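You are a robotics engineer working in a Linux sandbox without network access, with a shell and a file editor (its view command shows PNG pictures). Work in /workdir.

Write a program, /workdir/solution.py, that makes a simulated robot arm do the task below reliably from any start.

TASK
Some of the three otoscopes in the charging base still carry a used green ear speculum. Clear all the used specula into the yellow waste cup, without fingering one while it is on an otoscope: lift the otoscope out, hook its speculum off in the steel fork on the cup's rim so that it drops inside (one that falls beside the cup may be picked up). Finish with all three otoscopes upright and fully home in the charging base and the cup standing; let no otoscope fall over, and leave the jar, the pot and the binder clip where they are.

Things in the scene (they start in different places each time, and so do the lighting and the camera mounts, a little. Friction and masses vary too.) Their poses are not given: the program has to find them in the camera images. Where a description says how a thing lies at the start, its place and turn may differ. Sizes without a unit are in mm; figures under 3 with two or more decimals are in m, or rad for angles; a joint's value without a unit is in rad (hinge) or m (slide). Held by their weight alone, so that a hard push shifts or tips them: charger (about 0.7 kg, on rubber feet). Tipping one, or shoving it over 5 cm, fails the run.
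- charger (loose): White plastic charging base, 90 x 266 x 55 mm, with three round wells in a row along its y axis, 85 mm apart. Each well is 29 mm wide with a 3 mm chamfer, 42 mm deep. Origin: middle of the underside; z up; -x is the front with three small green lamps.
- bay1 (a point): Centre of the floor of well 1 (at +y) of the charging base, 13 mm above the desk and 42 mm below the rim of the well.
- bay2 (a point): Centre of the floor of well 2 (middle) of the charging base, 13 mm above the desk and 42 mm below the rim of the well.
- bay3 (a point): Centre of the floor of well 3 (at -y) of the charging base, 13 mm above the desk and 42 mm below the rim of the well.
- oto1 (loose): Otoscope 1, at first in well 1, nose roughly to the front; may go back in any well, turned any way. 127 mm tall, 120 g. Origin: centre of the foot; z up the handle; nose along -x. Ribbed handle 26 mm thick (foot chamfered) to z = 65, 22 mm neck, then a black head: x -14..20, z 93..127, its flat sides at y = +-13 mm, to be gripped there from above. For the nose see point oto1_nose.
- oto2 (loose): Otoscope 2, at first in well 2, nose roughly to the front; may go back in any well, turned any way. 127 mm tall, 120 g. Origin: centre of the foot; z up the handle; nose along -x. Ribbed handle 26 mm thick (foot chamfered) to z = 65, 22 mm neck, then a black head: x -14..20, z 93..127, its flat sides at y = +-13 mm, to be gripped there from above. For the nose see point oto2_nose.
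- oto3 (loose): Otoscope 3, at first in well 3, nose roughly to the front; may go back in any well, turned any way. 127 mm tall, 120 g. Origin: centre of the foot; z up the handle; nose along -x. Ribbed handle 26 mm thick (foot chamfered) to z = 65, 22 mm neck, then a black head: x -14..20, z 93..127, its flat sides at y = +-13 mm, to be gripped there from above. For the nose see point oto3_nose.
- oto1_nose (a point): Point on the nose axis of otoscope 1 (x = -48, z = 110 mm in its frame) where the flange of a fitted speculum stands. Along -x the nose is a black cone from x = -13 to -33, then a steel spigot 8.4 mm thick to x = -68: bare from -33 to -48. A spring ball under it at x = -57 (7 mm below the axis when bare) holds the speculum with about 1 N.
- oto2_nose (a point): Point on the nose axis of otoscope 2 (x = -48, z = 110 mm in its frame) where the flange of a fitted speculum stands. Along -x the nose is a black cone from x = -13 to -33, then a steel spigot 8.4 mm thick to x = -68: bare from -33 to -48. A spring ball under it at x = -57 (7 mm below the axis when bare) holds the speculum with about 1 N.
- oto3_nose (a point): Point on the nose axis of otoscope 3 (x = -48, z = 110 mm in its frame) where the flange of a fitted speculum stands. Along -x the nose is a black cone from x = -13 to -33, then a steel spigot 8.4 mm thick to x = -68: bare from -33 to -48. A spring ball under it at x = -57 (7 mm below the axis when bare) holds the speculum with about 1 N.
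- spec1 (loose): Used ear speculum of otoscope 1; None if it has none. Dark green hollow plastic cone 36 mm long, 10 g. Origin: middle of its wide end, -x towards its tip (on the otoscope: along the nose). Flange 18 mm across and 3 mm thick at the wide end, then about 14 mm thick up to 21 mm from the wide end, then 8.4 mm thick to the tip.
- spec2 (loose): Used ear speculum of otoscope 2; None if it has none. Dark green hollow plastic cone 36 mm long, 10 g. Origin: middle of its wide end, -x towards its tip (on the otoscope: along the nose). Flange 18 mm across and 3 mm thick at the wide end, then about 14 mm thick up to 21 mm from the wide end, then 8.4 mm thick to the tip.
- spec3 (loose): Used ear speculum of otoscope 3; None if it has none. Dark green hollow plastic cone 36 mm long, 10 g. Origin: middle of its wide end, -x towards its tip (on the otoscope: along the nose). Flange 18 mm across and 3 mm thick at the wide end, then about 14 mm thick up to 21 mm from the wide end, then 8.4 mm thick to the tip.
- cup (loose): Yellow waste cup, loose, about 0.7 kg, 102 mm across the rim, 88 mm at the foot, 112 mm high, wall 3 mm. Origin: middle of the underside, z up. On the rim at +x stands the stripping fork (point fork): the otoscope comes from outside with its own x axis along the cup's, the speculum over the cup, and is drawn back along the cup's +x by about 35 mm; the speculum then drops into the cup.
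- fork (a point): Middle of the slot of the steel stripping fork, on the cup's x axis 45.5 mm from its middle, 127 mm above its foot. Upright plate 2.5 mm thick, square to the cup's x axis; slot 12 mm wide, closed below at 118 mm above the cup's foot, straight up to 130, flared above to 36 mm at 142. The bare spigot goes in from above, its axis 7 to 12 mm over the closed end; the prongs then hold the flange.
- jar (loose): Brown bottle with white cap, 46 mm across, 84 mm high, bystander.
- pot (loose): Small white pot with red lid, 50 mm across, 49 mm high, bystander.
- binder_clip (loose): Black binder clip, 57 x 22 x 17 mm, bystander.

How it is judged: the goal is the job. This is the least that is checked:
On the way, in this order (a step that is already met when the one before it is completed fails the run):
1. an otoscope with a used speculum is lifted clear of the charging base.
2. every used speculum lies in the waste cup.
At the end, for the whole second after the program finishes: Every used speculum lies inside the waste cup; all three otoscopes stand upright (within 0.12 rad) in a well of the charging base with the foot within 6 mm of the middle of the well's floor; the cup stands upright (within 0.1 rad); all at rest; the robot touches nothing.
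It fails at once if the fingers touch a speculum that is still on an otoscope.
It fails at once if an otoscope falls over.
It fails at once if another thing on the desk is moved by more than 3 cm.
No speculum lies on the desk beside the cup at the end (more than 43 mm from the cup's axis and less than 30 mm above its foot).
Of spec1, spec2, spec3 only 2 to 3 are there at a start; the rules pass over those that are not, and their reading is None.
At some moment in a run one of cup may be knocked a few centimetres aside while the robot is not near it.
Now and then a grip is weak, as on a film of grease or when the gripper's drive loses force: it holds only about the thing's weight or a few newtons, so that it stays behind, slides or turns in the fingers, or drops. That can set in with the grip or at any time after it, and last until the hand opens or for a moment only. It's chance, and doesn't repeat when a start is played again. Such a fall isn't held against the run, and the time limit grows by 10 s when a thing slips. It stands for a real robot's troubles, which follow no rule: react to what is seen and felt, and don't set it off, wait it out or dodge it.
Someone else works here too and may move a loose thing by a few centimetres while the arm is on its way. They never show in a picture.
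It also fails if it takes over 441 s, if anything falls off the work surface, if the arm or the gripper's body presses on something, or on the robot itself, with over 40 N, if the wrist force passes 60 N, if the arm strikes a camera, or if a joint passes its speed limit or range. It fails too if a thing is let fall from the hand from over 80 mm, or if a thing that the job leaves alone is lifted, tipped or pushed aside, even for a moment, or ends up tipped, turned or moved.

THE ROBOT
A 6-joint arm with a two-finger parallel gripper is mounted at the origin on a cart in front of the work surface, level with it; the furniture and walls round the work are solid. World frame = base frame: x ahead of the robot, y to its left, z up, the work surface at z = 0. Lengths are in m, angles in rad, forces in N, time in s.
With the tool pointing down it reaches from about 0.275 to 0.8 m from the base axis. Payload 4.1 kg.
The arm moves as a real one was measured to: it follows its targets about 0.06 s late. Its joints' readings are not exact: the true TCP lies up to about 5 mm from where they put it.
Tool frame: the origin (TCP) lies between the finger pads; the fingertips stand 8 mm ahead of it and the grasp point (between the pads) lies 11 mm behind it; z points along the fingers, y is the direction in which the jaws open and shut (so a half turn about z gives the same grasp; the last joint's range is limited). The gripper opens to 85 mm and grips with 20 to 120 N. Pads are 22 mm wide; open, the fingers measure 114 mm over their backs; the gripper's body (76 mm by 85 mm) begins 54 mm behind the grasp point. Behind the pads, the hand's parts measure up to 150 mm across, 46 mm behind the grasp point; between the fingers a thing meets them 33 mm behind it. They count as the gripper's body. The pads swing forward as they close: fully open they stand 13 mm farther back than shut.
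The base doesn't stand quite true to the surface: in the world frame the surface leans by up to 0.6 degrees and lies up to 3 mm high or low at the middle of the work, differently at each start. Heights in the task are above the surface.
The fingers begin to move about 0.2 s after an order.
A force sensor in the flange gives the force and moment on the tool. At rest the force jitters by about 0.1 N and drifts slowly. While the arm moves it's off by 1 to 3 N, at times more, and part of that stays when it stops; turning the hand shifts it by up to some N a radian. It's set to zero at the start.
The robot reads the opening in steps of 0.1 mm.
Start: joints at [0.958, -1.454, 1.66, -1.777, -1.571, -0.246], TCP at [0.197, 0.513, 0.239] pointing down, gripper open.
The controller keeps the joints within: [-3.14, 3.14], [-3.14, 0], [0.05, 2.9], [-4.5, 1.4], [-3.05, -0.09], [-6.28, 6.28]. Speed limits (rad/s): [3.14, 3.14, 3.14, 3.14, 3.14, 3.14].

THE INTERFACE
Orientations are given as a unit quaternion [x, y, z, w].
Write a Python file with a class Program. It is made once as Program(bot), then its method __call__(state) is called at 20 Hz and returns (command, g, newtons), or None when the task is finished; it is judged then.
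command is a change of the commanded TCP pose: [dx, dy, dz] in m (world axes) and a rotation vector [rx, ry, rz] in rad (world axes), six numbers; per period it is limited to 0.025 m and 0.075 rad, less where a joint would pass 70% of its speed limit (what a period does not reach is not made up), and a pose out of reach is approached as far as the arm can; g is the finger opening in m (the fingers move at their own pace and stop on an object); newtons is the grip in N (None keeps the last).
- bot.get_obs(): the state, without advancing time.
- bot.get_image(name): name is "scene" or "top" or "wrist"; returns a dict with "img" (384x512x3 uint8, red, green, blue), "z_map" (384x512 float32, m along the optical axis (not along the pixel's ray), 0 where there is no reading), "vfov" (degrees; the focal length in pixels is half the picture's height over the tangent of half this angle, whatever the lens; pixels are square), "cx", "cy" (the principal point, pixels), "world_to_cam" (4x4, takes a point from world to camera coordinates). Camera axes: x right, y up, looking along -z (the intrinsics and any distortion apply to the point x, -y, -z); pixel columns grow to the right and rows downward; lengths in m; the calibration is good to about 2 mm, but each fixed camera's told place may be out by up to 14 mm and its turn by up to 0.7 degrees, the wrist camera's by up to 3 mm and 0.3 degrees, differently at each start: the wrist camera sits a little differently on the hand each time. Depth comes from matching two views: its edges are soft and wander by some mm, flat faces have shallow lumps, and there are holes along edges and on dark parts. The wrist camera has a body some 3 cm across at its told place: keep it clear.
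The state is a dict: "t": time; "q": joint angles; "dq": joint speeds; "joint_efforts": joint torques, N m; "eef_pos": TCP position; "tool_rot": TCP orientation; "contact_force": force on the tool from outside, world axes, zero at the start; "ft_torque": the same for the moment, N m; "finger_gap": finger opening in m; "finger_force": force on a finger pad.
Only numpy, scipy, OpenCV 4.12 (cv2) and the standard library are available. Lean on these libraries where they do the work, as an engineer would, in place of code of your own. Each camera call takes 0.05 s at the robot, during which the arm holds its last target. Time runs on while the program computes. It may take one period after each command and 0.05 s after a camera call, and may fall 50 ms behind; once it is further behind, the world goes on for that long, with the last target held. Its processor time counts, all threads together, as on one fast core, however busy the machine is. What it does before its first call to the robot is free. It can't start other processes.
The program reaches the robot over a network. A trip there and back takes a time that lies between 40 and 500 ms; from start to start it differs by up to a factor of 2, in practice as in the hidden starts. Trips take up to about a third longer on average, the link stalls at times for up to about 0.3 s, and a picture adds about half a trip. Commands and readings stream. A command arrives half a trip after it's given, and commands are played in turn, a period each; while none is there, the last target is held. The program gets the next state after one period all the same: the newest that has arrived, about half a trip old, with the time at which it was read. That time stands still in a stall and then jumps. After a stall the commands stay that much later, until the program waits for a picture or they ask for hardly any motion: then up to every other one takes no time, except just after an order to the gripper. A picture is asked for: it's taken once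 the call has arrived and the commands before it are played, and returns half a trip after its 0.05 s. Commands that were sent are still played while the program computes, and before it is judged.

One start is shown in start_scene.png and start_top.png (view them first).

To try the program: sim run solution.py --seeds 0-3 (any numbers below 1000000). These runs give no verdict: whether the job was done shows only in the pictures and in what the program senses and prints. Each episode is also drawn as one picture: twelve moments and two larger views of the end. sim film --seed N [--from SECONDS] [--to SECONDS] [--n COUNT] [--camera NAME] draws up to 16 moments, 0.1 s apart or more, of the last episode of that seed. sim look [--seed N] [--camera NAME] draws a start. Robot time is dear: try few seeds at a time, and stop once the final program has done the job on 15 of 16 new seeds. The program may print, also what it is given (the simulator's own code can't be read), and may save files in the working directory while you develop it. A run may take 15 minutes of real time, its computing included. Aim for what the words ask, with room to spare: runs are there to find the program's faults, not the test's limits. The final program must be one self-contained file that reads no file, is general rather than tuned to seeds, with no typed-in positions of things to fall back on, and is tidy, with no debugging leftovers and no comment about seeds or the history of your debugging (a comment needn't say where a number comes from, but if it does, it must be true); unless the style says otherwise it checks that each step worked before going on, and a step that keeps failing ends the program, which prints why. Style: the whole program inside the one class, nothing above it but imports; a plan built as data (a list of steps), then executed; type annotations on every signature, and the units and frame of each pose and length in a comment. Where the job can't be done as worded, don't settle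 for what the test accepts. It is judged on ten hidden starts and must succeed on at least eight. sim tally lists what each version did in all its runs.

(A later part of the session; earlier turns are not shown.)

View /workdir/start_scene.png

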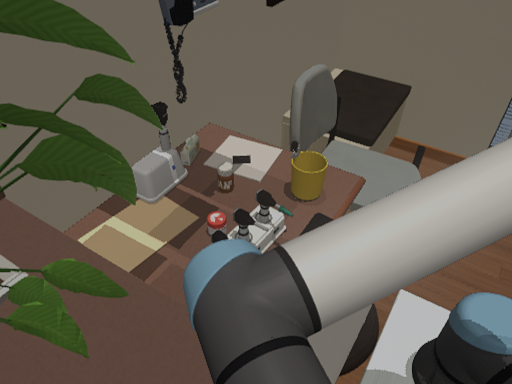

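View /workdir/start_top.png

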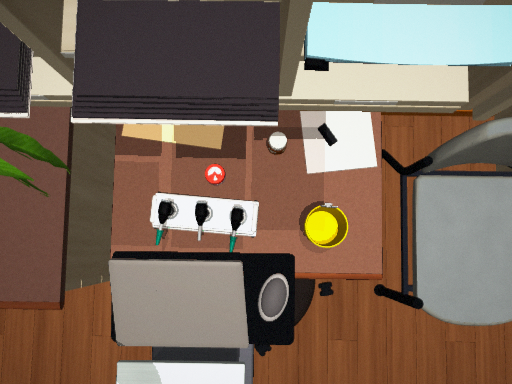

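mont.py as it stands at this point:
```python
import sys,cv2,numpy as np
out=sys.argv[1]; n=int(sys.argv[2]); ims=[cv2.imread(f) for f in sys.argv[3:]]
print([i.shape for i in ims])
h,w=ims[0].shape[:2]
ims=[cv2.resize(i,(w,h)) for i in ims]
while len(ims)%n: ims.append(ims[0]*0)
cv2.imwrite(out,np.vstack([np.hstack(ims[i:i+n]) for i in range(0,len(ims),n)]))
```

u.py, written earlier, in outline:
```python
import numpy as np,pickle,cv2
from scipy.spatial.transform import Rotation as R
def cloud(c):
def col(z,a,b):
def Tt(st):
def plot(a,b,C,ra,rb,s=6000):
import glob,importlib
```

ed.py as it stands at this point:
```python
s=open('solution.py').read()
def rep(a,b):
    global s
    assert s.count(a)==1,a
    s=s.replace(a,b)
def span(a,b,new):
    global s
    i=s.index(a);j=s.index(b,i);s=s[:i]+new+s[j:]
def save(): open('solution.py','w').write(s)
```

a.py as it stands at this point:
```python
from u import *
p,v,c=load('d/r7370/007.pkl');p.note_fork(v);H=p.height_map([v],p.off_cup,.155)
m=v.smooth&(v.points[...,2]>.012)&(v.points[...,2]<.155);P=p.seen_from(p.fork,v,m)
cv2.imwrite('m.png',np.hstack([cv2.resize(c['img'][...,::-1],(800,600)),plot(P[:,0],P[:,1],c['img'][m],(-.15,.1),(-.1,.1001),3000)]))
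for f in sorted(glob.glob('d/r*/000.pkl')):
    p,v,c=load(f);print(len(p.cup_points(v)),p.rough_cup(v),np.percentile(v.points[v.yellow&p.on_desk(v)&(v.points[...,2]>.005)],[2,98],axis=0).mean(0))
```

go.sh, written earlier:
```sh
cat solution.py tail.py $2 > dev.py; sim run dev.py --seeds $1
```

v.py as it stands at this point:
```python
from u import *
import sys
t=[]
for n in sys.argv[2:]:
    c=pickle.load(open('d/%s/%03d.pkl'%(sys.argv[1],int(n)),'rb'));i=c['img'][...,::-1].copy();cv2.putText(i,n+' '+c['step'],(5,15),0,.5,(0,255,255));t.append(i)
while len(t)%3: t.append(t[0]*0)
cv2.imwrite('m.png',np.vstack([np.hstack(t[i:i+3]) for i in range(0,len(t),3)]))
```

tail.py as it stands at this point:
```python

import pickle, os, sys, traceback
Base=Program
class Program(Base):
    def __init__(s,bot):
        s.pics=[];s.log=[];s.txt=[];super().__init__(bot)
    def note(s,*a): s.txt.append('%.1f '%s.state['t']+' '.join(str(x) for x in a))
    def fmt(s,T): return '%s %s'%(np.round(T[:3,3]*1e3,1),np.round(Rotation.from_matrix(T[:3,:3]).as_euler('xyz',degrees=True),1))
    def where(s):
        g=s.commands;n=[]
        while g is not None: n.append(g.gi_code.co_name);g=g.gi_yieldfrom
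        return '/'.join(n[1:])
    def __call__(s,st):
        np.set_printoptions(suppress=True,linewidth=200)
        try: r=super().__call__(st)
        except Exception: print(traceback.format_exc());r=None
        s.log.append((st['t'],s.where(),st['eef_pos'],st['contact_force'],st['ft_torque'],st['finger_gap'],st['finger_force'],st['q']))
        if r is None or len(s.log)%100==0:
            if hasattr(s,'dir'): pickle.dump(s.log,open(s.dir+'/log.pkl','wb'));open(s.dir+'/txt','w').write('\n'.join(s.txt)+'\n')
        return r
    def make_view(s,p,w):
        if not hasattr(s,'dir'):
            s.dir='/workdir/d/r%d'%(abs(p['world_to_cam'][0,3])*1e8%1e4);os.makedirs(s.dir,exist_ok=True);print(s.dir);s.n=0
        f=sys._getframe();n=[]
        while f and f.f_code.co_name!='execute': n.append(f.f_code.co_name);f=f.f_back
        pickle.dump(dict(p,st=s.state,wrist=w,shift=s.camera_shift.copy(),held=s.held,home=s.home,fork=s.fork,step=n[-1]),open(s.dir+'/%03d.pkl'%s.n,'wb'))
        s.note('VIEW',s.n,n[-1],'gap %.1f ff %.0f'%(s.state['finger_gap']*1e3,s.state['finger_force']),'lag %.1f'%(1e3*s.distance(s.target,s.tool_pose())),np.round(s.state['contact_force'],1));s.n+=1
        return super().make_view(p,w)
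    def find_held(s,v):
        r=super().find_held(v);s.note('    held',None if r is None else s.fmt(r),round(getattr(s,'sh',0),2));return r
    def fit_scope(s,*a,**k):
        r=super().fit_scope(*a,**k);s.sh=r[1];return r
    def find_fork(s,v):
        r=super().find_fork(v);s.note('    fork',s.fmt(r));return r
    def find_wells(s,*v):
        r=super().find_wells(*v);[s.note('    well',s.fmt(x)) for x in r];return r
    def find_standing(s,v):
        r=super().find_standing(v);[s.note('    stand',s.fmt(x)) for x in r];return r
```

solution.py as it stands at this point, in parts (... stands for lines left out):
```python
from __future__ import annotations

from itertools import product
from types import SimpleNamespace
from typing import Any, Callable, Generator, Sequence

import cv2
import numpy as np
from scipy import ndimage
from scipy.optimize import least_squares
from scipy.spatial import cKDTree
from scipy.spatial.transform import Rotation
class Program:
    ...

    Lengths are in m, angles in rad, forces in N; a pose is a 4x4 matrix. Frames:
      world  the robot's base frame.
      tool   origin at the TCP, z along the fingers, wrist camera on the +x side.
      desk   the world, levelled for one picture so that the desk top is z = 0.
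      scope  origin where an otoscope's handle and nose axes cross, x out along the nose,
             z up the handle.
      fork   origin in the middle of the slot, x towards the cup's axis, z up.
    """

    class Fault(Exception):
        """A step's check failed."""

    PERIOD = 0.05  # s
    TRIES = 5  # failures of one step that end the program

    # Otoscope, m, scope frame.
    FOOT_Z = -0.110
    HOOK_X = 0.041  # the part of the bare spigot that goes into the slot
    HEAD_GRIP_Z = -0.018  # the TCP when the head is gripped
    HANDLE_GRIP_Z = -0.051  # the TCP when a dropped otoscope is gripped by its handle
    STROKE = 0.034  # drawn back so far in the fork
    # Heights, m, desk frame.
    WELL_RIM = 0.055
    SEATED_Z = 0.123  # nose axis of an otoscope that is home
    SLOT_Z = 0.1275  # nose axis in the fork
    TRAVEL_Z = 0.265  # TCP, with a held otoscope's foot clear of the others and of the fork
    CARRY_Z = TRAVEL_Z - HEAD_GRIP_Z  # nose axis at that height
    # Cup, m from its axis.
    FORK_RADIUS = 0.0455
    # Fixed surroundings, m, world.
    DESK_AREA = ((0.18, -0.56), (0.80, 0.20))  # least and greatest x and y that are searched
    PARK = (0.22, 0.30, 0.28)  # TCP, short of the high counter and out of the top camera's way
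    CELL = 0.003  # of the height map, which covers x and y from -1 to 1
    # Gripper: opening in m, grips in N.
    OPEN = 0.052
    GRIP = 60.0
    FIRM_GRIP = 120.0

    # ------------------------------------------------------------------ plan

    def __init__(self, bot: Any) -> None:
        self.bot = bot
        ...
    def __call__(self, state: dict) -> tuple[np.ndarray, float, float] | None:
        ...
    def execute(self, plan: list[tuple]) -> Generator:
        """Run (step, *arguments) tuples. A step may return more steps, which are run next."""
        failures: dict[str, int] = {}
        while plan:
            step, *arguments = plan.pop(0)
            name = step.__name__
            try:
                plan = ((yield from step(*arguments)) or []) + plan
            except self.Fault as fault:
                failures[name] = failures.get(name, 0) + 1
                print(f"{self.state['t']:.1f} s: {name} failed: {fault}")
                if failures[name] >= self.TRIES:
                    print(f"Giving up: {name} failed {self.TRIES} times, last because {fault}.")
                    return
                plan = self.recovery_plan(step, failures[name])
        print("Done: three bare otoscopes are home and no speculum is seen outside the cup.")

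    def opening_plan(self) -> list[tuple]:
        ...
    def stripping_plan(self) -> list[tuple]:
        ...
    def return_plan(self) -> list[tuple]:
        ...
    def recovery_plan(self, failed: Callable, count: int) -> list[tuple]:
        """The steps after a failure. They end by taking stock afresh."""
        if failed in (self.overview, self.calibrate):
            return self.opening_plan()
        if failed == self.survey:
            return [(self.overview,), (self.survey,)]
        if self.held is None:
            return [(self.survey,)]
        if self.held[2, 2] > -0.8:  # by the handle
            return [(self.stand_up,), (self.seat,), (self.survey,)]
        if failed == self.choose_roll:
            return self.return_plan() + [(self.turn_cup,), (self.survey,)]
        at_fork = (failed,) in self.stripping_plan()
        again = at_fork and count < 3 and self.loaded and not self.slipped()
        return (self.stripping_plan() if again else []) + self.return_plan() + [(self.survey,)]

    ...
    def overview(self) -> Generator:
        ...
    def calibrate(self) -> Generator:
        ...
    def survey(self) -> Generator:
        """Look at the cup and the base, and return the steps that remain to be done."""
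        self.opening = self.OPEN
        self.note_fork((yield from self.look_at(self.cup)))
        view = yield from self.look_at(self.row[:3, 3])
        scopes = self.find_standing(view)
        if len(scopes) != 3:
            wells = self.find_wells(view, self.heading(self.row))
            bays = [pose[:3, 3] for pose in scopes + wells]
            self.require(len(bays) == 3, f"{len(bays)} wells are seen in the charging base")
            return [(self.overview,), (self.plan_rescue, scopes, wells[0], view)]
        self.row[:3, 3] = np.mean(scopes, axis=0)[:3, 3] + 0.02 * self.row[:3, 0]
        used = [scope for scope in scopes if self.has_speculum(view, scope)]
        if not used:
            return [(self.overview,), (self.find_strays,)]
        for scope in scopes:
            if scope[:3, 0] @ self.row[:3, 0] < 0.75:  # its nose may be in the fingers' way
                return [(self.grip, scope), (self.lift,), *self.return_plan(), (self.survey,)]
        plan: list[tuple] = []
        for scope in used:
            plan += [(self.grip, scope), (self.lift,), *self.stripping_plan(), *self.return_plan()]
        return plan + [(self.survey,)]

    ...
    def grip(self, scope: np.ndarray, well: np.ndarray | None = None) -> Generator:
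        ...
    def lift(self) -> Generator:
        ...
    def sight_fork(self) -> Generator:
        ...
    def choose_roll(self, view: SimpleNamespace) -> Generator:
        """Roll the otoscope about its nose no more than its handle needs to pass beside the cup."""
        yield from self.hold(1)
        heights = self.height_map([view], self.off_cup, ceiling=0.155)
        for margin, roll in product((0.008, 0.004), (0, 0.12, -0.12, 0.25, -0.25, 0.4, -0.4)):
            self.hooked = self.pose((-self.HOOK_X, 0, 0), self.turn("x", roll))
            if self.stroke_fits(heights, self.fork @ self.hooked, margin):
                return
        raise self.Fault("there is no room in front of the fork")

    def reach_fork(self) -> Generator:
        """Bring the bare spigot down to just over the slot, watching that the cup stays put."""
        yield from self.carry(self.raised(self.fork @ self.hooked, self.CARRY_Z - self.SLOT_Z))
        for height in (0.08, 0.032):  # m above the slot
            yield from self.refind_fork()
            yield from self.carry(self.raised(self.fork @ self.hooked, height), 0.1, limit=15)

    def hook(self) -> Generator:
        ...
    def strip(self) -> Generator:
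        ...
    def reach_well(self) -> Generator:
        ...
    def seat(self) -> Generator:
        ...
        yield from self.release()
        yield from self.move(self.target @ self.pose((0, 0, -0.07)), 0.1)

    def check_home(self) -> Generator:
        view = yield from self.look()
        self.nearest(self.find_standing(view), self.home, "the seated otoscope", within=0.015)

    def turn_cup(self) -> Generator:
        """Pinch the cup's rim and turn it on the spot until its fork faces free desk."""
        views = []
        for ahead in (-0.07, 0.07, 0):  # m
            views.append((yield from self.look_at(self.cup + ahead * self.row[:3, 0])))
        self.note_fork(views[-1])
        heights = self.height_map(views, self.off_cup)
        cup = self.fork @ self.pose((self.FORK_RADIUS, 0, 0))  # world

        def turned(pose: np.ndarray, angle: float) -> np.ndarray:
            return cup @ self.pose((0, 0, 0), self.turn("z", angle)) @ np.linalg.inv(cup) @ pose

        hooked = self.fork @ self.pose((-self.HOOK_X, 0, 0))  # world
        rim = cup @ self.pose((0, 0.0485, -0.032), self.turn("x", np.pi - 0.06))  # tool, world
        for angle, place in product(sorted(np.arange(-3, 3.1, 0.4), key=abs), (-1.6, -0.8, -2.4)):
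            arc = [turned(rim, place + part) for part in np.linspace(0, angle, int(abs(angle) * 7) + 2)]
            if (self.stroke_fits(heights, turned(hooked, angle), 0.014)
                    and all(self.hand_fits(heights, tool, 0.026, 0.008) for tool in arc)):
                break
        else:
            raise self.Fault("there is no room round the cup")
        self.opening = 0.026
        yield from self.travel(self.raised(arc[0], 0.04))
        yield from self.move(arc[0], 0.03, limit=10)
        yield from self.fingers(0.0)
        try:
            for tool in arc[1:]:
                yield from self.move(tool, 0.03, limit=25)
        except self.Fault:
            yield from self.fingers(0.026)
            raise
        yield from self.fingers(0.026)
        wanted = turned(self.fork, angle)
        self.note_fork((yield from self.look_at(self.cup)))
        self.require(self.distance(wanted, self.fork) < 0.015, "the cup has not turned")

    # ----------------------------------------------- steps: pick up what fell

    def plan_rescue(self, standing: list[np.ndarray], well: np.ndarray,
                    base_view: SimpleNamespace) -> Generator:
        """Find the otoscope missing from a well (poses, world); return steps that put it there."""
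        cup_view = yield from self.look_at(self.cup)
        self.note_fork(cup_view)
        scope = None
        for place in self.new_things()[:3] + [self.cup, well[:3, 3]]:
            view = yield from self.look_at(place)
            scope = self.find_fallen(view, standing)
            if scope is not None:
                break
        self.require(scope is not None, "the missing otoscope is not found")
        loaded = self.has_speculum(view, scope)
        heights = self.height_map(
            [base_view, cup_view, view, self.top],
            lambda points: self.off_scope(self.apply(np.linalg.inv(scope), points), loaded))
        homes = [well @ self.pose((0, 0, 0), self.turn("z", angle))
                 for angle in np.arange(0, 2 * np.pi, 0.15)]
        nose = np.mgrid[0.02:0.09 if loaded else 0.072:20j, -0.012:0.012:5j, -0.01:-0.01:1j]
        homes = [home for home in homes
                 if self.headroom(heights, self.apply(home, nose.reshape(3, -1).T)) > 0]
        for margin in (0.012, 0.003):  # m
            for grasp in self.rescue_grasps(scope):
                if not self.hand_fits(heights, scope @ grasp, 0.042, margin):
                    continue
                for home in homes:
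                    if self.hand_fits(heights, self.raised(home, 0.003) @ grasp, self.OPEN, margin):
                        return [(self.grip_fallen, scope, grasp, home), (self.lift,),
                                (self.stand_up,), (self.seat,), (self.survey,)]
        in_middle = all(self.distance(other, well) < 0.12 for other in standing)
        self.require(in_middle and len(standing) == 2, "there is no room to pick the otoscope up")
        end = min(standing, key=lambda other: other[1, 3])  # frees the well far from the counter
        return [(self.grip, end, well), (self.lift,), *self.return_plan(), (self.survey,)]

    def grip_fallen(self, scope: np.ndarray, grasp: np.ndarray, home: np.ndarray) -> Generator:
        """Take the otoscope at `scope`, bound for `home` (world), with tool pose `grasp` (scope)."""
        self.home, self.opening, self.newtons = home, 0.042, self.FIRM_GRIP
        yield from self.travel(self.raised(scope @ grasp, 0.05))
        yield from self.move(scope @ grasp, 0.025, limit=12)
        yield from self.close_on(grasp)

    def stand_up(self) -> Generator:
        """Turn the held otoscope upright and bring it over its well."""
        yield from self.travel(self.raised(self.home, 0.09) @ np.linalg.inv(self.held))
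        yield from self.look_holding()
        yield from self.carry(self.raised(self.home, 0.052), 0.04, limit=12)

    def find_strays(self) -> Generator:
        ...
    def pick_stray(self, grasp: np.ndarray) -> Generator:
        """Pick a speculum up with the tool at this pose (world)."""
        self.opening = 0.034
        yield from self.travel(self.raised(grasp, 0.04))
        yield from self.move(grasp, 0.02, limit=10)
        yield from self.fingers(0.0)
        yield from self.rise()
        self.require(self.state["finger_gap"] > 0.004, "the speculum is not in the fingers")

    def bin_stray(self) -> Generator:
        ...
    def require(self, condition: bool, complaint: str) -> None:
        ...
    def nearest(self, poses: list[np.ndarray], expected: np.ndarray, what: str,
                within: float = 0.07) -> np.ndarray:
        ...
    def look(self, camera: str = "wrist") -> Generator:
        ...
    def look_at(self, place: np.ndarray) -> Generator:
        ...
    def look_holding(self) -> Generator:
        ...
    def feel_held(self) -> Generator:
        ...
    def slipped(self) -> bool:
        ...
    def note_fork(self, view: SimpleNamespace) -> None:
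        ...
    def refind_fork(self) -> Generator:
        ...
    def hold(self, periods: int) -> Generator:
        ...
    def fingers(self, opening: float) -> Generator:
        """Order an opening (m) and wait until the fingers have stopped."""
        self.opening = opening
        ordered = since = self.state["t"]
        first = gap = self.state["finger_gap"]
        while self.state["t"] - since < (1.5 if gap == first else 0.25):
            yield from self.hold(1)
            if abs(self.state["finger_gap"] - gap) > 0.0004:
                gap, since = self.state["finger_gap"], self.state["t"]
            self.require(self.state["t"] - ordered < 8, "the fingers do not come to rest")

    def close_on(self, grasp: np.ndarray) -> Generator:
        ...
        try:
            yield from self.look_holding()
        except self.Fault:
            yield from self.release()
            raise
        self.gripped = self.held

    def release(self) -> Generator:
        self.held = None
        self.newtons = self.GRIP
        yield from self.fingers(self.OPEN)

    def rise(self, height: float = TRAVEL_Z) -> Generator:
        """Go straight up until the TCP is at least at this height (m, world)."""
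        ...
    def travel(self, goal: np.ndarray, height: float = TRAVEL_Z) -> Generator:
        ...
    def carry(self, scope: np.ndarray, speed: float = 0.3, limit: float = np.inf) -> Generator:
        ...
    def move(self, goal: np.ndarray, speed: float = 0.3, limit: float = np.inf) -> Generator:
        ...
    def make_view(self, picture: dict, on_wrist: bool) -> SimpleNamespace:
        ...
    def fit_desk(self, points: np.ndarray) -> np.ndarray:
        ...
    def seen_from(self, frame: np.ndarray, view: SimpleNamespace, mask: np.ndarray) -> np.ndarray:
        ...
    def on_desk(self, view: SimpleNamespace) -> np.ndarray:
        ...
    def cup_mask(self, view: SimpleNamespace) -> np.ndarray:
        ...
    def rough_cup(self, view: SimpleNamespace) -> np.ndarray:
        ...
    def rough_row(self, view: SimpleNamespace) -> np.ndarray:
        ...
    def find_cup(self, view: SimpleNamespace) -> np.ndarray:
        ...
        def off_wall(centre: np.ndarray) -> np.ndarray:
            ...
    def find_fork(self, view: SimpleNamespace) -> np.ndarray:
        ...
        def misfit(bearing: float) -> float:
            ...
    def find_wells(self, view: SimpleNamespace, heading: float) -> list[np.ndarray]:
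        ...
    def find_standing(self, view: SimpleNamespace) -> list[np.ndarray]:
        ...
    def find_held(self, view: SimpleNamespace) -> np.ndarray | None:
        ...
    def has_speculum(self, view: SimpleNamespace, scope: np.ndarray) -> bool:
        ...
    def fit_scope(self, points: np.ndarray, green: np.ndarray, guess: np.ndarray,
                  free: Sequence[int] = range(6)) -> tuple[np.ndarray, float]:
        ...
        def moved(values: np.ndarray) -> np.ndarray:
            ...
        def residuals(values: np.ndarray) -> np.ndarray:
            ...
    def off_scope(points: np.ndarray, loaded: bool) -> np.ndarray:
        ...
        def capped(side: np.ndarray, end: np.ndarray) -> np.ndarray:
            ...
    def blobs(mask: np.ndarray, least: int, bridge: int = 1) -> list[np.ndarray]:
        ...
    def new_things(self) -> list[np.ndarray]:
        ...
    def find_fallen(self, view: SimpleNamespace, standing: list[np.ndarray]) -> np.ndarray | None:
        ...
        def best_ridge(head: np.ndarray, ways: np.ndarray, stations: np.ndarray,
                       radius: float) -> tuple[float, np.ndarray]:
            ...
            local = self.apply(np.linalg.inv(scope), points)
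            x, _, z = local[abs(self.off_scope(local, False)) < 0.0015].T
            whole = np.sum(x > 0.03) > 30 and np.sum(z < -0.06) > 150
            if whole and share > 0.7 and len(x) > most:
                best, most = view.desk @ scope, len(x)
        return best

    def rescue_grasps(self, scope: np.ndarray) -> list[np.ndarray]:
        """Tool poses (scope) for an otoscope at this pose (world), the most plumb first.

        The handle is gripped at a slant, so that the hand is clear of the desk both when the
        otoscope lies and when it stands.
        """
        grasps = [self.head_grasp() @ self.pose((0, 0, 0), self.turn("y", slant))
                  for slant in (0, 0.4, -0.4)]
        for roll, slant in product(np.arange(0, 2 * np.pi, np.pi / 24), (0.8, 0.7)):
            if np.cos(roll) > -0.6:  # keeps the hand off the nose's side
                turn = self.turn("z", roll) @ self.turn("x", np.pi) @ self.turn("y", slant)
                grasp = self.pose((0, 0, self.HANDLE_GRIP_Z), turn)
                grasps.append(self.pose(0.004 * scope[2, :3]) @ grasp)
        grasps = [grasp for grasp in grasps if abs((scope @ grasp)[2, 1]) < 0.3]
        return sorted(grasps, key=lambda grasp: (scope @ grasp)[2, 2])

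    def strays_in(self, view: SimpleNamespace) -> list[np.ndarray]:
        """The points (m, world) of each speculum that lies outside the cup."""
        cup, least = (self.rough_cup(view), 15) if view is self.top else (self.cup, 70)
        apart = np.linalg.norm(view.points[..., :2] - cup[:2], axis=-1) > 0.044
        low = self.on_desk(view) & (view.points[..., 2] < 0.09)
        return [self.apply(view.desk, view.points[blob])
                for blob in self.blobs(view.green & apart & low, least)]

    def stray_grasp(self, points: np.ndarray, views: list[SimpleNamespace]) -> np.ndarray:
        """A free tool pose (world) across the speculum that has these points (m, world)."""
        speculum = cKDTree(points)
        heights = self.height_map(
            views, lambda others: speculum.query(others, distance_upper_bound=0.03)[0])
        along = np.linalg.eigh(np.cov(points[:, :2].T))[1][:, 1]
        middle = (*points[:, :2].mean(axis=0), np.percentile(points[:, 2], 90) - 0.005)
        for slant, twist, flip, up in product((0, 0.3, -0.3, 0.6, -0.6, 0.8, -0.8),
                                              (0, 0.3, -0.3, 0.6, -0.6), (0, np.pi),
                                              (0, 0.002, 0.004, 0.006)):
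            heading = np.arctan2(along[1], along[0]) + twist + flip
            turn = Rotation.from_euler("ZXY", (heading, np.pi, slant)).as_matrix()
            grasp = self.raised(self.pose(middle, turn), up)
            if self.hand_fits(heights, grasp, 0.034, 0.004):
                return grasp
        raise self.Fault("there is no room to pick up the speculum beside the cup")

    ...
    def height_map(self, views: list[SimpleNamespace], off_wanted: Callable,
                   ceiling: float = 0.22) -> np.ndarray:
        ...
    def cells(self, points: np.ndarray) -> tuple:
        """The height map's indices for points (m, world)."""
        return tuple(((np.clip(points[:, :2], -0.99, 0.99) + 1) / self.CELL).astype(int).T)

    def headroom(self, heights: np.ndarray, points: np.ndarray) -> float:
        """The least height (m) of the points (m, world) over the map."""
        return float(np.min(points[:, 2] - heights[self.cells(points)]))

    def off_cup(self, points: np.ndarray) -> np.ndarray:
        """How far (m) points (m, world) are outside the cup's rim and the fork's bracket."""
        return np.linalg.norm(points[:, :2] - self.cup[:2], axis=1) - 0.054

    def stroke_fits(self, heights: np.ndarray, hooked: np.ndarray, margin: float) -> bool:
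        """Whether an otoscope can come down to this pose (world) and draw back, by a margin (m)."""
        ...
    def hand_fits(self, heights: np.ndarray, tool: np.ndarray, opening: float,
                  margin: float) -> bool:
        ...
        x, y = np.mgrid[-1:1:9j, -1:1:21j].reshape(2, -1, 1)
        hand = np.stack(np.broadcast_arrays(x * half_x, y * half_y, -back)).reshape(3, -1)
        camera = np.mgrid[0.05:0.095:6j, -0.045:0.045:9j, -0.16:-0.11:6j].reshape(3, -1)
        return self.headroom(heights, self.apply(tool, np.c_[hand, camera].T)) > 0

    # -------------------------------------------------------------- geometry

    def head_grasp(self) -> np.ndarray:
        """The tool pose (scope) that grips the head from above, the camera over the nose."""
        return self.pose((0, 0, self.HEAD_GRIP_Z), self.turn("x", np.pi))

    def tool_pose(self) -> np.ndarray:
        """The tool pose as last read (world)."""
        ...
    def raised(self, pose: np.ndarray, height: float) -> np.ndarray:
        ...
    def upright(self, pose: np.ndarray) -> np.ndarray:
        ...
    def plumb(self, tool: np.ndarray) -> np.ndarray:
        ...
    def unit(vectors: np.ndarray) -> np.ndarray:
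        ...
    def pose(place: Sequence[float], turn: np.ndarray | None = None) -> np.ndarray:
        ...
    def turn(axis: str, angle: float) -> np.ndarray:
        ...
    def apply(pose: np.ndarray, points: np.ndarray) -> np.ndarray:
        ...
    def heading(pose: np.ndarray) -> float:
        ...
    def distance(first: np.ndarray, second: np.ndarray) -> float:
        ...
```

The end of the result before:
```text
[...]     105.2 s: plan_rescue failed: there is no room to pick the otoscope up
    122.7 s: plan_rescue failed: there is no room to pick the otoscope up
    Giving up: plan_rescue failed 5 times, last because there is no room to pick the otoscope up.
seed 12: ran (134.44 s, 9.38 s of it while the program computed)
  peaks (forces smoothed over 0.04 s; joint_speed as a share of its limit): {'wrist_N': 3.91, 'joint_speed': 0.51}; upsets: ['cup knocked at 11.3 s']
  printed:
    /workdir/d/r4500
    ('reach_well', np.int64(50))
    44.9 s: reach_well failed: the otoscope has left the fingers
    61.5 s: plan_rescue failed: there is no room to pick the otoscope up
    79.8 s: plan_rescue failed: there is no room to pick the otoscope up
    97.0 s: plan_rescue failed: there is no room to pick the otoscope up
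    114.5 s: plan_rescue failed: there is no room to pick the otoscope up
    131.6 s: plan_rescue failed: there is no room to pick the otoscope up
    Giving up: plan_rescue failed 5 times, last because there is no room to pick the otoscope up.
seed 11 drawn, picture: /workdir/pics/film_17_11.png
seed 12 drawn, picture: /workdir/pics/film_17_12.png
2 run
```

```bash
cd /workdir; grep VIEW d/r3595/txt | cut -d' ' -f1-4 | head -18 | tr '\n' ';'; echo; grep VIEW d/r4500/txt | cut -d' ' -f1-4 | head -24| tr '\n' ';'; echo
l(){ grep plan_rescue d/$1/txt | head -2 | cut -d' ' -f3 | tr '\n' ' '; }
python3 v.py r3595 7 $(l r3595); mv m.png m0.png; python3 v.py r4500 7 $(l r4500); mv m.png m1.png; python3 mont.py m.png 1 m0.png m1.png
python3 - <<'E'
from u import *
L=pickle.load(open('d/r7370/log.pkl','rb'))
for l in L[-60::4]: print(l[0],l[1],l[2],l[3])
E
```

View /workdir/m.png

```text
2.5 VIEW 0 overview;6.1 VIEW 1 calibrate;9.1 VIEW 2 survey;12.0 VIEW 3 survey;13.9 VIEW 4 grip;18.2 VIEW 5 grip;19.8 VIEW 6 lift;29.2 VIEW 7 sight_fork;32.6 VIEW 8 reach_well;38.1 VIEW 9 survey;41.0 VIEW 10 survey;45.0 VIEW 11 overview;49.8 VIEW 12 plan_rescue;51.8 VIEW 13 plan_rescue;56.0 VIEW 14 survey;59.0 VIEW 15 survey;62.7 VIEW 16 overview;67.5 VIEW 17 plan_rescue;
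2.4 VIEW 0 overview;6.6 VIEW 1 calibrate;9.8 VIEW 2 survey;13.0 VIEW 3 survey;14.6 VIEW 4 grip;18.6 VIEW 5 grip;20.0 VIEW 6 lift;28.0 VIEW 7 sight_fork;29.1 VIEW 8 sight_fork;30.6 VIEW 9 reach_fork;32.9 VIEW 10 reach_fork;34.6 VIEW 11 hook;37.7 VIEW 12 hook;40.8 VIEW 13 strip;47.9 VIEW 14 survey;50.9 VIEW 15 survey;54.6 VIEW 16 overview;59.4 VIEW 17 plan_rescue;61.5 VIEW 18 plan_rescue;66.1 VIEW 19 survey;69.0 VIEW 20 survey;73.0 VIEW 21 overview;77.8 VIEW 22 plan_rescue;79.8 VIEW 23 plan_rescue;
[(384, 1536, 3), (384, 1536, 3)]
39.6 turn_cup/look_at/travel/move [ 0.4866 -0.3491  0.25  ] [-3.7133  3.2172 -0.8481]
39.8 turn_cup/look_at/travel/move [ 0.4904 -0.3468  0.25  ] [-4.6625  2.5814 -1.4197]
39.9917 turn_cup/look_at/travel/move [ 0.5141 -0.3327  0.2501] [-4.5849  2.4702 -0.216 ]
40.1833 turn_cup/look_at/look/hold [ 0.5417 -0.316   0.25  ] [-3.542   3.285  -1.1109]
40.9417 turn_cup/travel/rise/move [ 0.5466 -0.3132  0.25  ] [-4.6917  2.3543 -0.4175]
41.15 turn_cup/travel/rise/move [ 0.5466 -0.3132  0.25  ] [-4.9593  2.5801 -0.4755]
41.3167 turn_cup/travel/move [ 0.5466 -0.3131  0.2515] [-4.8616  2.5123 -2.0256]
41.5667 turn_cup/travel/move [ 0.5467 -0.3133  0.265 ] [-4.2839  3.3882 -0.1191]
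41.6917 turn_cup/travel/move [ 0.5462 -0.314   0.2651] [-3.5677  2.4232 -1.0993]
41.95 turn_cup/travel/move [ 0.5433 -0.32    0.265 ] [-3.7596  3.1114 -0.8405]
42.15 turn_cup/travel/move [ 0.539  -0.3289  0.265 ] [-4.4952  3.9081  0.1153]
42.3667 turn_cup/travel/move [ 0.5332 -0.3409  0.265 ] [-2.4192  3.3054 -0.9403]
42.5333 turn_cup/travel/move [ 0.5285 -0.3507  0.2651] [-2.7818  3.2799 -1.1826]
42.7333 turn_cup/travel/move [ 0.5231 -0.3617  0.265 ] [-1.6179  2.6195 -0.476 ]
42.9583 turn_cup/travel/move [ 0.5185 -0.3713  0.265 ] [-0.7806  3.7677  0.1591]
```

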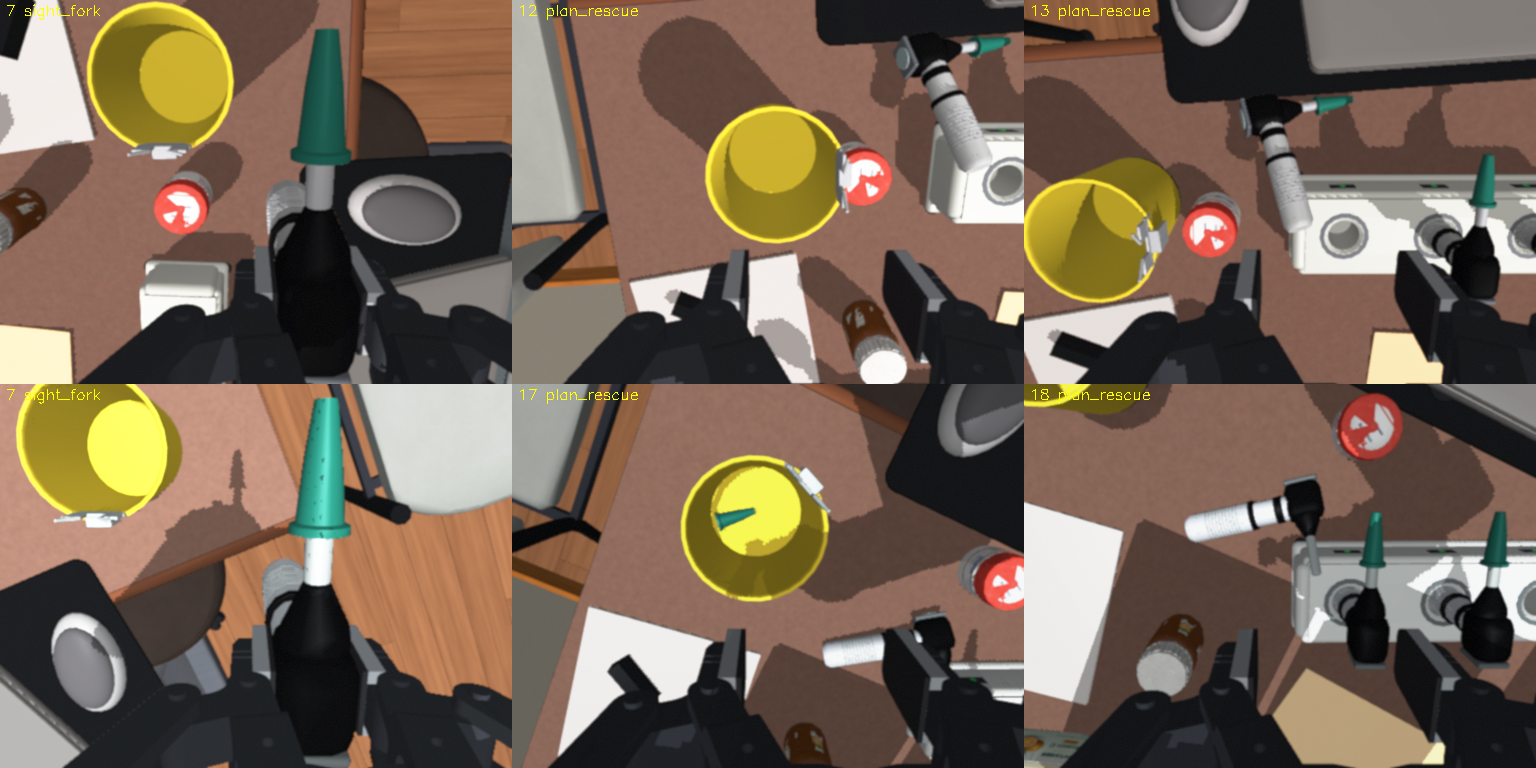

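```bash
cd /workdir; python3 - <<'E'
from ed import *
span('        yield from self.hold(1)\n        heights = self.height_map([view], self.off_cup','    def reach_fork','''        self.hooked = self.pose((-self.HOOK_X, 0, 0))
        heights = self.height_map([view], self.off_cup, ceiling=0.155)
        if self.stroke_fits(heights, self.fork @ self.hooked, 0.008):
            return
        yield from self.carry(self.fork @ self.pose((-0.04, 0.085, self.CARRY_Z - self.SLOT_Z)))
        other_side = yield from self.look_holding()
        heights = self.height_map([view, other_side], self.off_cup, ceiling=0.155)
        for margin, roll in product((0.008, 0.005), sorted(np.linspace(-0.75, 0.75, 13), key=abs)):
            self.hooked = self.pose((-self.HOOK_X, 0, 0), self.turn("x", roll))
            if self.stroke_fits(heights, self.fork @ self.hooked, margin):
                return
        raise self.Fault("there is no room in front of the fork")

''')
span('    def turn_cup','    # ----------------------------------------------- steps: pick','''    # ---------------------------------------------- steps: free a blocked fork

    def plan_turn(self) -> Generator:
        """Return the step that turns the cup the least for its fork to face free desk."""
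        views = []
        for ahead in (-0.07, 0.07, 0):  # m
            views.append((yield from self.look_at(self.cup + ahead * self.row[:3, 0])))
        self.note_fork(views[-1])
        heights = self.height_map(views, self.off_cup)
        hooked = self.pose((-self.FORK_RADIUS - self.HOOK_X, 0, 0))  # scope pose, cup
        for angle, start in product(sorted(np.arange(-3, 3.1, 0.4), key=abs), (-1.6, -0.8, -2.4)):
            bearings = start + np.linspace(0, angle, int(abs(angle) / 0.15) + 2)
            if self.stroke_fits(heights, self.cup_frame(angle) @ hooked, 0.014) and all(
                    self.hand_fits(heights, self.rim_grasp(bearing), self.NARROW, 0.008)
                    for bearing in bearings):
                return [(self.turn_cup, bearings)]
        raise self.Fault("there is no room round the cup")

    def turn_cup(self, bearings: np.ndarray) -> Generator:
        """Pinch the rim and lead it through these bearings (rad, as for `rim_grasp`)."""
        self.opening = self.NARROW
        planned = self.fork
        yield from self.travel(self.raised(self.rim_grasp(bearings[0]), 0.062))
        for height in (0.032, 0):  # m above the pinch
            self.note_fork((yield from self.look()))
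            self.require(self.distance(planned, self.fork) < 0.008, "the cup has moved")
            yield from self.move(self.raised(self.rim_grasp(bearings[0]), height), 0.03, limit=10)
        wanted = self.cup_frame(bearings[-1] - bearings[0]) @ self.pose((-self.FORK_RADIUS, 0, 0))
        self.newtons = self.FIRM_GRIP
        yield from self.fingers(0.0)
        try:
            for bearing in bearings[1:]:
                yield from self.move(self.rim_grasp(bearing), 0.03, limit=25)
        except self.Fault:
            yield from self.release(self.NARROW)
            raise
        yield from self.release(self.NARROW)
        self.note_fork((yield from self.look_at(self.cup)))
        self.require(self.distance(wanted, self.fork) < 0.015, "the cup has not turned")

''')
rep('''        if failed == self.choose_roll:
            return self.return_plan() + [(self.turn_cup,), (self.survey,)]''','''        if failed == self.choose_roll:
            return self.return_plan() + [(self.plan_turn,), (self.survey,)]''')
rep('''        if self.held is None:
            return [(self.survey,)]
        if self.held[2, 2] > -0.8:  # by the handle
''','''        if failed == self.turn_cup:
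            return [(self.plan_turn,), (self.survey,)]
        if self.held is None:
            return [(self.survey,)]
        if self.home[2, 2] < 0.5:  # it is to be laid flat
            return [(self.lay_down,), (self.survey,)]
        if self.gripped[2, 2] > -0.8:  # it is held by the handle
''')
rep('''        self.opening = self.OPEN
        self.note_fork(''','''        yield from self.rise(0.18)
        self.opening, self.newtons = self.OPEN, self.GRIP
        self.note_fork(''')
rep("    OPEN = 0.052\n    GRIP = 60.0","    OPEN = 0.052  # for the head\n    MEDIUM = 0.042  # for the handle\n    NARROW = 0.030  # for a speculum or the cup's rim\n    GRIP = 40.0")
rep("scope @ grasp, 0.042, margin","scope @ grasp, self.MEDIUM, margin");rep("home, 0.042, self.FIRM","home, self.MEDIUM, self.FIRM")
rep("self.opening = 0.034","self.opening = self.NARROW");rep("grasp, 0.034, 0.004","grasp, self.NARROW, 0.004")
rep("Gripper: opening in m","Gripper: openings in m")
rep('''    def release(self) -> Generator:
''','''    def release(self, opening: float = OPEN) -> Generator:
        """Let go, opening the fingers so far (m)."""
''');rep("yield from self.fingers(self.OPEN)","yield from self.fingers(opening)")
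rep('''    def head_grasp(''','''    def cup_frame(self, angle: float) -> np.ndarray:
        """The pose (world) of the cup frame, turned about the cup's axis by an angle."""
        return self.fork @ self.pose((self.FORK_RADIUS, 0, 0), self.turn("z", angle))

    def rim_grasp(self, bearing: float) -> np.ndarray:
        """The tool pose (world) that pinches the rim, so far round (rad) from the cup's y axis."""
        return self.cup_frame(bearing) @ self.pose((0, 0.0485, -0.032), self.turn("x", np.pi - 0.06))

    def head_grasp(''')
rep('''x towards the cup's axis, z up.
''','''x towards the cup's axis, z up.
      cup    the fork frame, shifted along x to the cup's axis.
''')
span('''        loaded = self.has_speculum(view, scope)
        heights''','    def grip_fallen','''        loaded = self.has_speculum(view, scope)
        heights = self.height_map(
            [base_view, cup_view, view, self.top],
            lambda points: self.off_scope(self.apply(np.linalg.inv(scope), points), loaded))
        homes = self.free_homes(heights, well, loaded)
        grasps = self.free_grasps(heights, scope, (0.8, 0.7), by_head=True)
        for margin, grasp, home in product((0.015, 0.005), grasps[:4], homes):
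            if self.hand_fits(heights, self.raised(home, 0.004) @ grasp, self.OPEN, margin):
                return [(self.grip_fallen, scope, grasp, home), (self.lift,), (self.stand_up,),
                        (self.seat,), (self.survey,)]
        if grasps:  # the well is hemmed in: move another otoscope there, which frees an end well
            end = min(standing, key=lambda other: other[1, 3] - 2 * self.distance(other, well))
            return [(self.grip, end, well), (self.lift,), *self.return_plan(), (self.survey,)]
        grasps = self.free_grasps(heights, scope, (0, 0.3, -0.3), by_head=False)
        self.require(bool(grasps), "there is no room to pick the otoscope up")
        flat = self.free_lie(heights, grasps[0])
        return [(self.grip_fallen, scope, grasps[0], flat), (self.lift,), (self.lay_down,),
                (self.survey,)]

''')
rep('''    def stand_up(''','''    def lay_down(self) -> Generator:
        """Lay the held otoscope on open desk, where it can be gripped for standing it up."""
        yield from self.travel(self.raised(self.home, 0.04) @ np.linalg.inv(self.held))
        yield from self.look_holding()
        yield from self.carry(self.home, 0.02, limit=10)
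        yield from self.release()

    def stand_up(''')
span('    def rescue_grasps','    def strays_in','')
rep('''    def off_cup(''','''    def free_grasps(self, heights: np.ndarray, scope: np.ndarray, slants: Sequence[float],
                    by_head: bool) -> list[np.ndarray]:
        """The tool poses (scope) that reach an otoscope at this pose (world), most plumb first.

        `slants` (rad) lean the hand from square to the handle towards the head. Half way, it is
        clear of the desk both when the otoscope lies and when it stands.
        """
        grasps = [self.head_grasp() @ self.pose((0, 0, 0), self.turn("y", slant))
                  for slant in (0, 0.4, -0.4) if by_head]
        for roll, slant in product(np.linspace(-2.1, 2.1, 43), slants):  # never over the nose
            turn = Rotation.from_euler("ZXY", (roll, np.pi, np.pi / 2 - slant)).as_matrix()
            grasp = self.pose((0, 0, self.HANDLE_GRIP_Z), turn @ self.turn("z", np.pi))
            grasps.append(self.pose(0.004 * scope[2, :3]) @ grasp)
        grasps = [grasp for grasp in grasps if abs((scope @ grasp)[2, 1]) < 0.3
                  and self.hand_fits(heights, scope @ grasp, self.MEDIUM, 0.005)]
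        return sorted(grasps, key=lambda grasp: (scope @ grasp)[2, 2])

    def free_homes(self, heights: np.ndarray, well: np.ndarray, loaded: bool) -> list[np.ndarray]:
        """The turns of this seated pose (all world) in which the nose clears its neighbours."""
        tip = 0.09 if loaded else 0.074  # m, scope, as are the points under the nose
        nose = np.mgrid[0.02:tip:20j, -0.013:0.013:7j, -0.01:-0.01:1j].reshape(3, -1).T
        homes = [well @ self.pose((0, 0, 0), self.turn("z", angle))
                 for angle in sorted(np.arange(-np.pi, np.pi, 0.15), key=abs)]
        return [home for home in homes if self.headroom(heights, self.apply(home, nose)) > 0]

    def free_lie(self, heights: np.ndarray, grasp: np.ndarray) -> np.ndarray:
        """A pose (world) just over open desk for an otoscope held with this tool pose (scope)."""
        bare = ndimage.binary_closing(abs(heights) < 0.012, iterations=2) & (heights < 0.012)
        room = ndimage.distance_transform_edt(bare) * self.CELL
        cell = np.unravel_index(room.argmax(), room.shape)
        self.require(room[cell] > 0.075, "there is no open desk to lay the otoscope on")
        place = self.apply(self.top.desk, np.r_[np.array(cell) * self.CELL - 1, 0.025])  # m, world
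        down = self.unit(grasp[:3, 2] * (1, 1, 0))  # scope
        lying = np.array([(0, 0, 1), np.cross(-down, (0, 0, 1)), -down])  # handle along x
        for heading in sorted(np.arange(-np.pi, np.pi, 0.3), key=lambda angle: abs(np.cos(angle))):
            scope = self.pose(place, self.turn("z", heading) @ lying)
            scope = scope @ self.pose((-0.02 * abs(down[1]), 0, 0.04))  # centres its outline
            if (self.hand_fits(heights, scope @ grasp, self.OPEN, 0.008)
                    and len(self.free_grasps(heights, self.raised(scope, -0.008), (0.8,), False)) > 2):
                return scope
        raise self.Fault("there is no room for the hand over the open desk")

    def off_cup(''')
save()
E
cat > a.py <<'E'
from u import *
import solution,time
for d,(b,t,cu,f) in (('r3595',(10,11,12,13)),('r4500',(15,16,17,18))):
    p=solution.Program(None);V={n:load('d/%s/%03d.pkl'%(d,n),p)[1] for n in (0,b,t,cu,f)}
    p.top=V[t];p.note_fork(V[cu]);st=p.find_standing(V[b]);well=p.find_wells(V[b],np.pi)[0];sc=p.find_fallen(V[f],st);print(fmt(sc))
    ld=p.has_speculum(V[f],sc);H=p.height_map([V[b],V[cu],V[f],p.top],lambda P:p.off_scope(p.apply(np.linalg.inv(sc),P),ld))
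    cv2.imwrite('h%s.png'%d,cv2.resize(col(np.where(H>-1,H,np.nan),-.02,.2)[380:620,140:420][::-1,::-1],None,fx=3,fy=3,interpolation=0))
    print(len(p.free_grasps(H,sc,(.8,.7),True)));G=p.free_grasps(H,sc,(0,.3,-.3),False);print(len(G))
    if G:
        print(fmt(sc@G[0]));fl=p.free_lie(H,G[0]);print(fmt(fl),fmt(fl@G[0]));G=p.free_grasps(H,p.raised(fl,-.012),(.8,.7),True);print(len(G))
        for g in G[:4]:print(fmt(fl@g),''.join(str(int(p.hand_fits(H,p.raised(h,.004)@g,.052,.005))) for h in p.free_homes(H,well,ld)))
E
python3 a.py; python3 mont.py m.png 2 hr*.png
```

View /workdir/m.png

```text
[ 439.3 -187.6   16.2] [-123.3   13.1   95.7]
0
19
[ 481.1 -177.    47.5] [180.  -15.1  14.1]
[728.8  -9.1  24. ] [-90.   15.5 175.9] [732.5  43.9  27.4] [-180.    17.2   85.9]
5
[732.4  41.7  28. ] [-180.   -40.1   85.9] 00000000000000000011111111010100000
[732.4  41.7  28. ] [172.5 -39.9  90.8] 00000000000000000011111111110000000
[732.4  41.7  28. ] [-172.5  -39.9   81.1] 00000000000000000001111111010100000
[732.4  41.7  28. ] [-180.   -45.8   85.9] 00000000000000000011111111110100000
[ 533.9 -164.5   22.4] [-83.1 -36.7  33.5]
0
5
[ 565.  -204.7   21.5] [-173.4    5.5  -52.3]
[(720, 840, 3), (720, 840, 3)]
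Traceback (most recent call last):
  File "/workdir/a.py", line 10, in <module>
    print(fmt(sc@G[0]));fl=p.free_lie(H,G[0]);print(fmt(fl),fmt(fl@G[0]));G=p.free_grasps(H,p.raised(fl,-.012),(.8,.7),True);print(len(G))
                           ~~~~~~~~~~^^^^^^^^
  File "/workdir/solution.py", line 944, in free_lie
    raise self.Fault("there is no room for the hand over the open desk")
solution.Program.Fault: there is no room for the hand over the open desk
```

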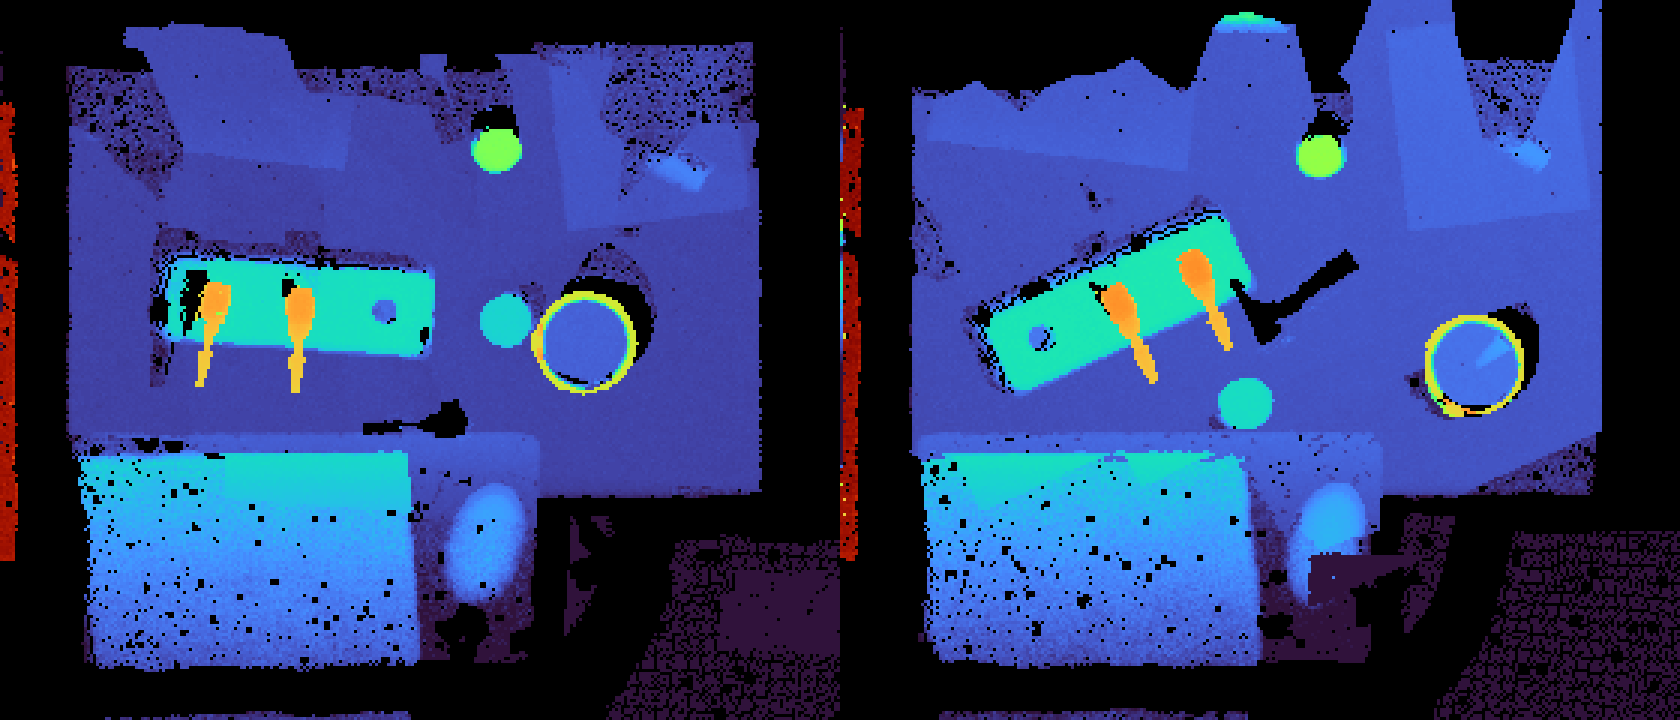

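```bash
cd /workdir; python3 - <<'E'
from ed import *
span("        room = ndimage.distance_transform_edt","        lying = ",'''        room = ndimage.distance_transform_edt(bare) * self.CELL
        room[int((1 + self.DESK_AREA[1][0] - 0.09) / self.CELL):] = 0
        row, column = np.unravel_index(room.argmax(), room.shape)
        self.require(room[row, column] > 0.072, "there is no open desk to lay the otoscope on")
        down = self.unit(grasp[:3, 2] * (1, 1, 0))  # scope
        ground = heights[row - 15:row + 15, column - 15:column + 15].max()  # m, world
        droop = max(0.013, 0.084 * down[0] + 0.004, 0.013 * abs(down[1]) - 0.02 * down[0])  # m
        place = (row * self.CELL - 1, column * self.CELL - 1, ground + droop + 0.004)  # m, world
''')
rep('''            if (self.hand_fits(heights, scope @ grasp, self.OPEN, 0.008)
                    and len(self.free_grasps(heights, self.raised(scope, -0.008), (0.8,), False)) > 2):''','''            if (self.hand_fits(heights, scope @ grasp, self.OPEN, 0.008)
                    and len(self.free_grasps(heights, scope, (0.8,), by_head=False)) > 2):''')
rep("[self.cup, well[:3, 3]]:","[self.cup, (well if self.home is None else self.home)[:3, 3]]:")
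rep("        for place in self.new_things()[:3] + [self.cup, (well if self.home is None else self.home)[:3, 3]]:","        bound_for = well if self.home is None else self.home\n        for place in self.new_things()[:3] + [bound_for[:3, 3], self.cup]:")
rep("        if grasps:  # the well is hemmed in: move another otoscope there, which frees an end well","        if grasps and standing:  # the well is hemmed in: fill it from an end of the row")
span("        failures: dict","        print(\"Done",'''        runs, failures = Counter(), Counter()
        while plan:
            step, *arguments = plan.pop(0)
            name = step.__name__
            runs[name] += 1
            if runs[name] > self.RUNS:
                print(f"Giving up: the job is not done after {self.RUNS} runs of {name}.")
                return
            try:
                plan = ((yield from step(*arguments)) or []) + plan
            except self.Fault as fault:
                failures[name] += 1
                print(f"{self.state['t']:.1f} s: {name} failed: {fault}")
                if failures[name] >= self.TRIES:
                    print(f"Giving up: {name} failed {self.TRIES} times, last because {fault}.")
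                    return
                plan = self.recovery_plan(step, failures[name])
''')
rep("end the program\n","end the program\n    RUNS = 15  # most runs of one step\n")
rep("from itertools","from collections import Counter\nfrom itertools")
save()
E
sed -i 's/len(s.log)%100/len(s.log)%20/' tail.py
sed -i 's/if r is None or len(s.log)%20==0/if r is None or len(s.log)%100==0 or np.linalg.norm(st["contact_force"])>25/' tail.py
rm -rf d/r*; sh go.sh 9 t_turn.py; sh go.sh 11; sh go.sh 12 t_drop.py
```

```text
seed 9: ran (104.57 s, 1.24 s of it while the program computed)
  peaks (forces smoothed over 0.04 s; joint_speed as a share of its limit): {'wrist_N': 3.35, 'joint_speed': 0.51}; upsets: ['cup was moved 22 mm at 44.7 s', 'cup knocked at 46.3 s']
  printed:
    /workdir/d/r7370
    21.7 s: choose_roll failed: TEST blocked
    45.5 s: turn_cup failed: the cup has moved
    59.9 s: turn_cup failed: the fork is not seen
    74.3 s: turn_cup failed: the fork is not seen
    88.8 s: turn_cup failed: the fork is not seen
    103.0 s: turn_cup failed: the fork is not seen
    Giving up: turn_cup failed 5 times, last because the fork is not seen.
seed 9 drawn, picture: /workdir/pics/film_18_9.png
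1 run
seed 11: ran (191.17 s, 2.65 s of it while the program computed)
  peaks (forces smoothed over 0.04 s; joint_speed as a share of its limit): {'wrist_N': 4.17, 'joint_speed': 0.53}; upsets: ['cup knocked at 30.2 s']
  printed:
    /workdir/d/r3595
    21.8 s: lift failed: the otoscope slides in the fingers
    Done: three bare otoscopes are home and no speculum is seen outside the cup.
seed 11 drawn, picture: /workdir/pics/film_19_11.png
1 run
seed 12: ran (223.83 s, 7.67 s of it while the program computed)
  peaks (forces smoothed over 0.04 s; joint_speed as a share of its limit): {'wrist_N': 9.14, 'joint_speed': 0.5}; upsets: ['cup knocked at 11.3 s']
  printed:
    /workdir/d/r4500
    ('reach_well', np.int64(50))
    21.4 s: lift failed: the otoscope slides in the fingers
    38.7 s: lift failed: the otoscope slides in the fingers
    77.2 s: reach_well failed: the otoscope has left the fingers
    TEST recovered
seed 12 drawn, picture: /workdir/pics/film_20_12.png
1 run
```

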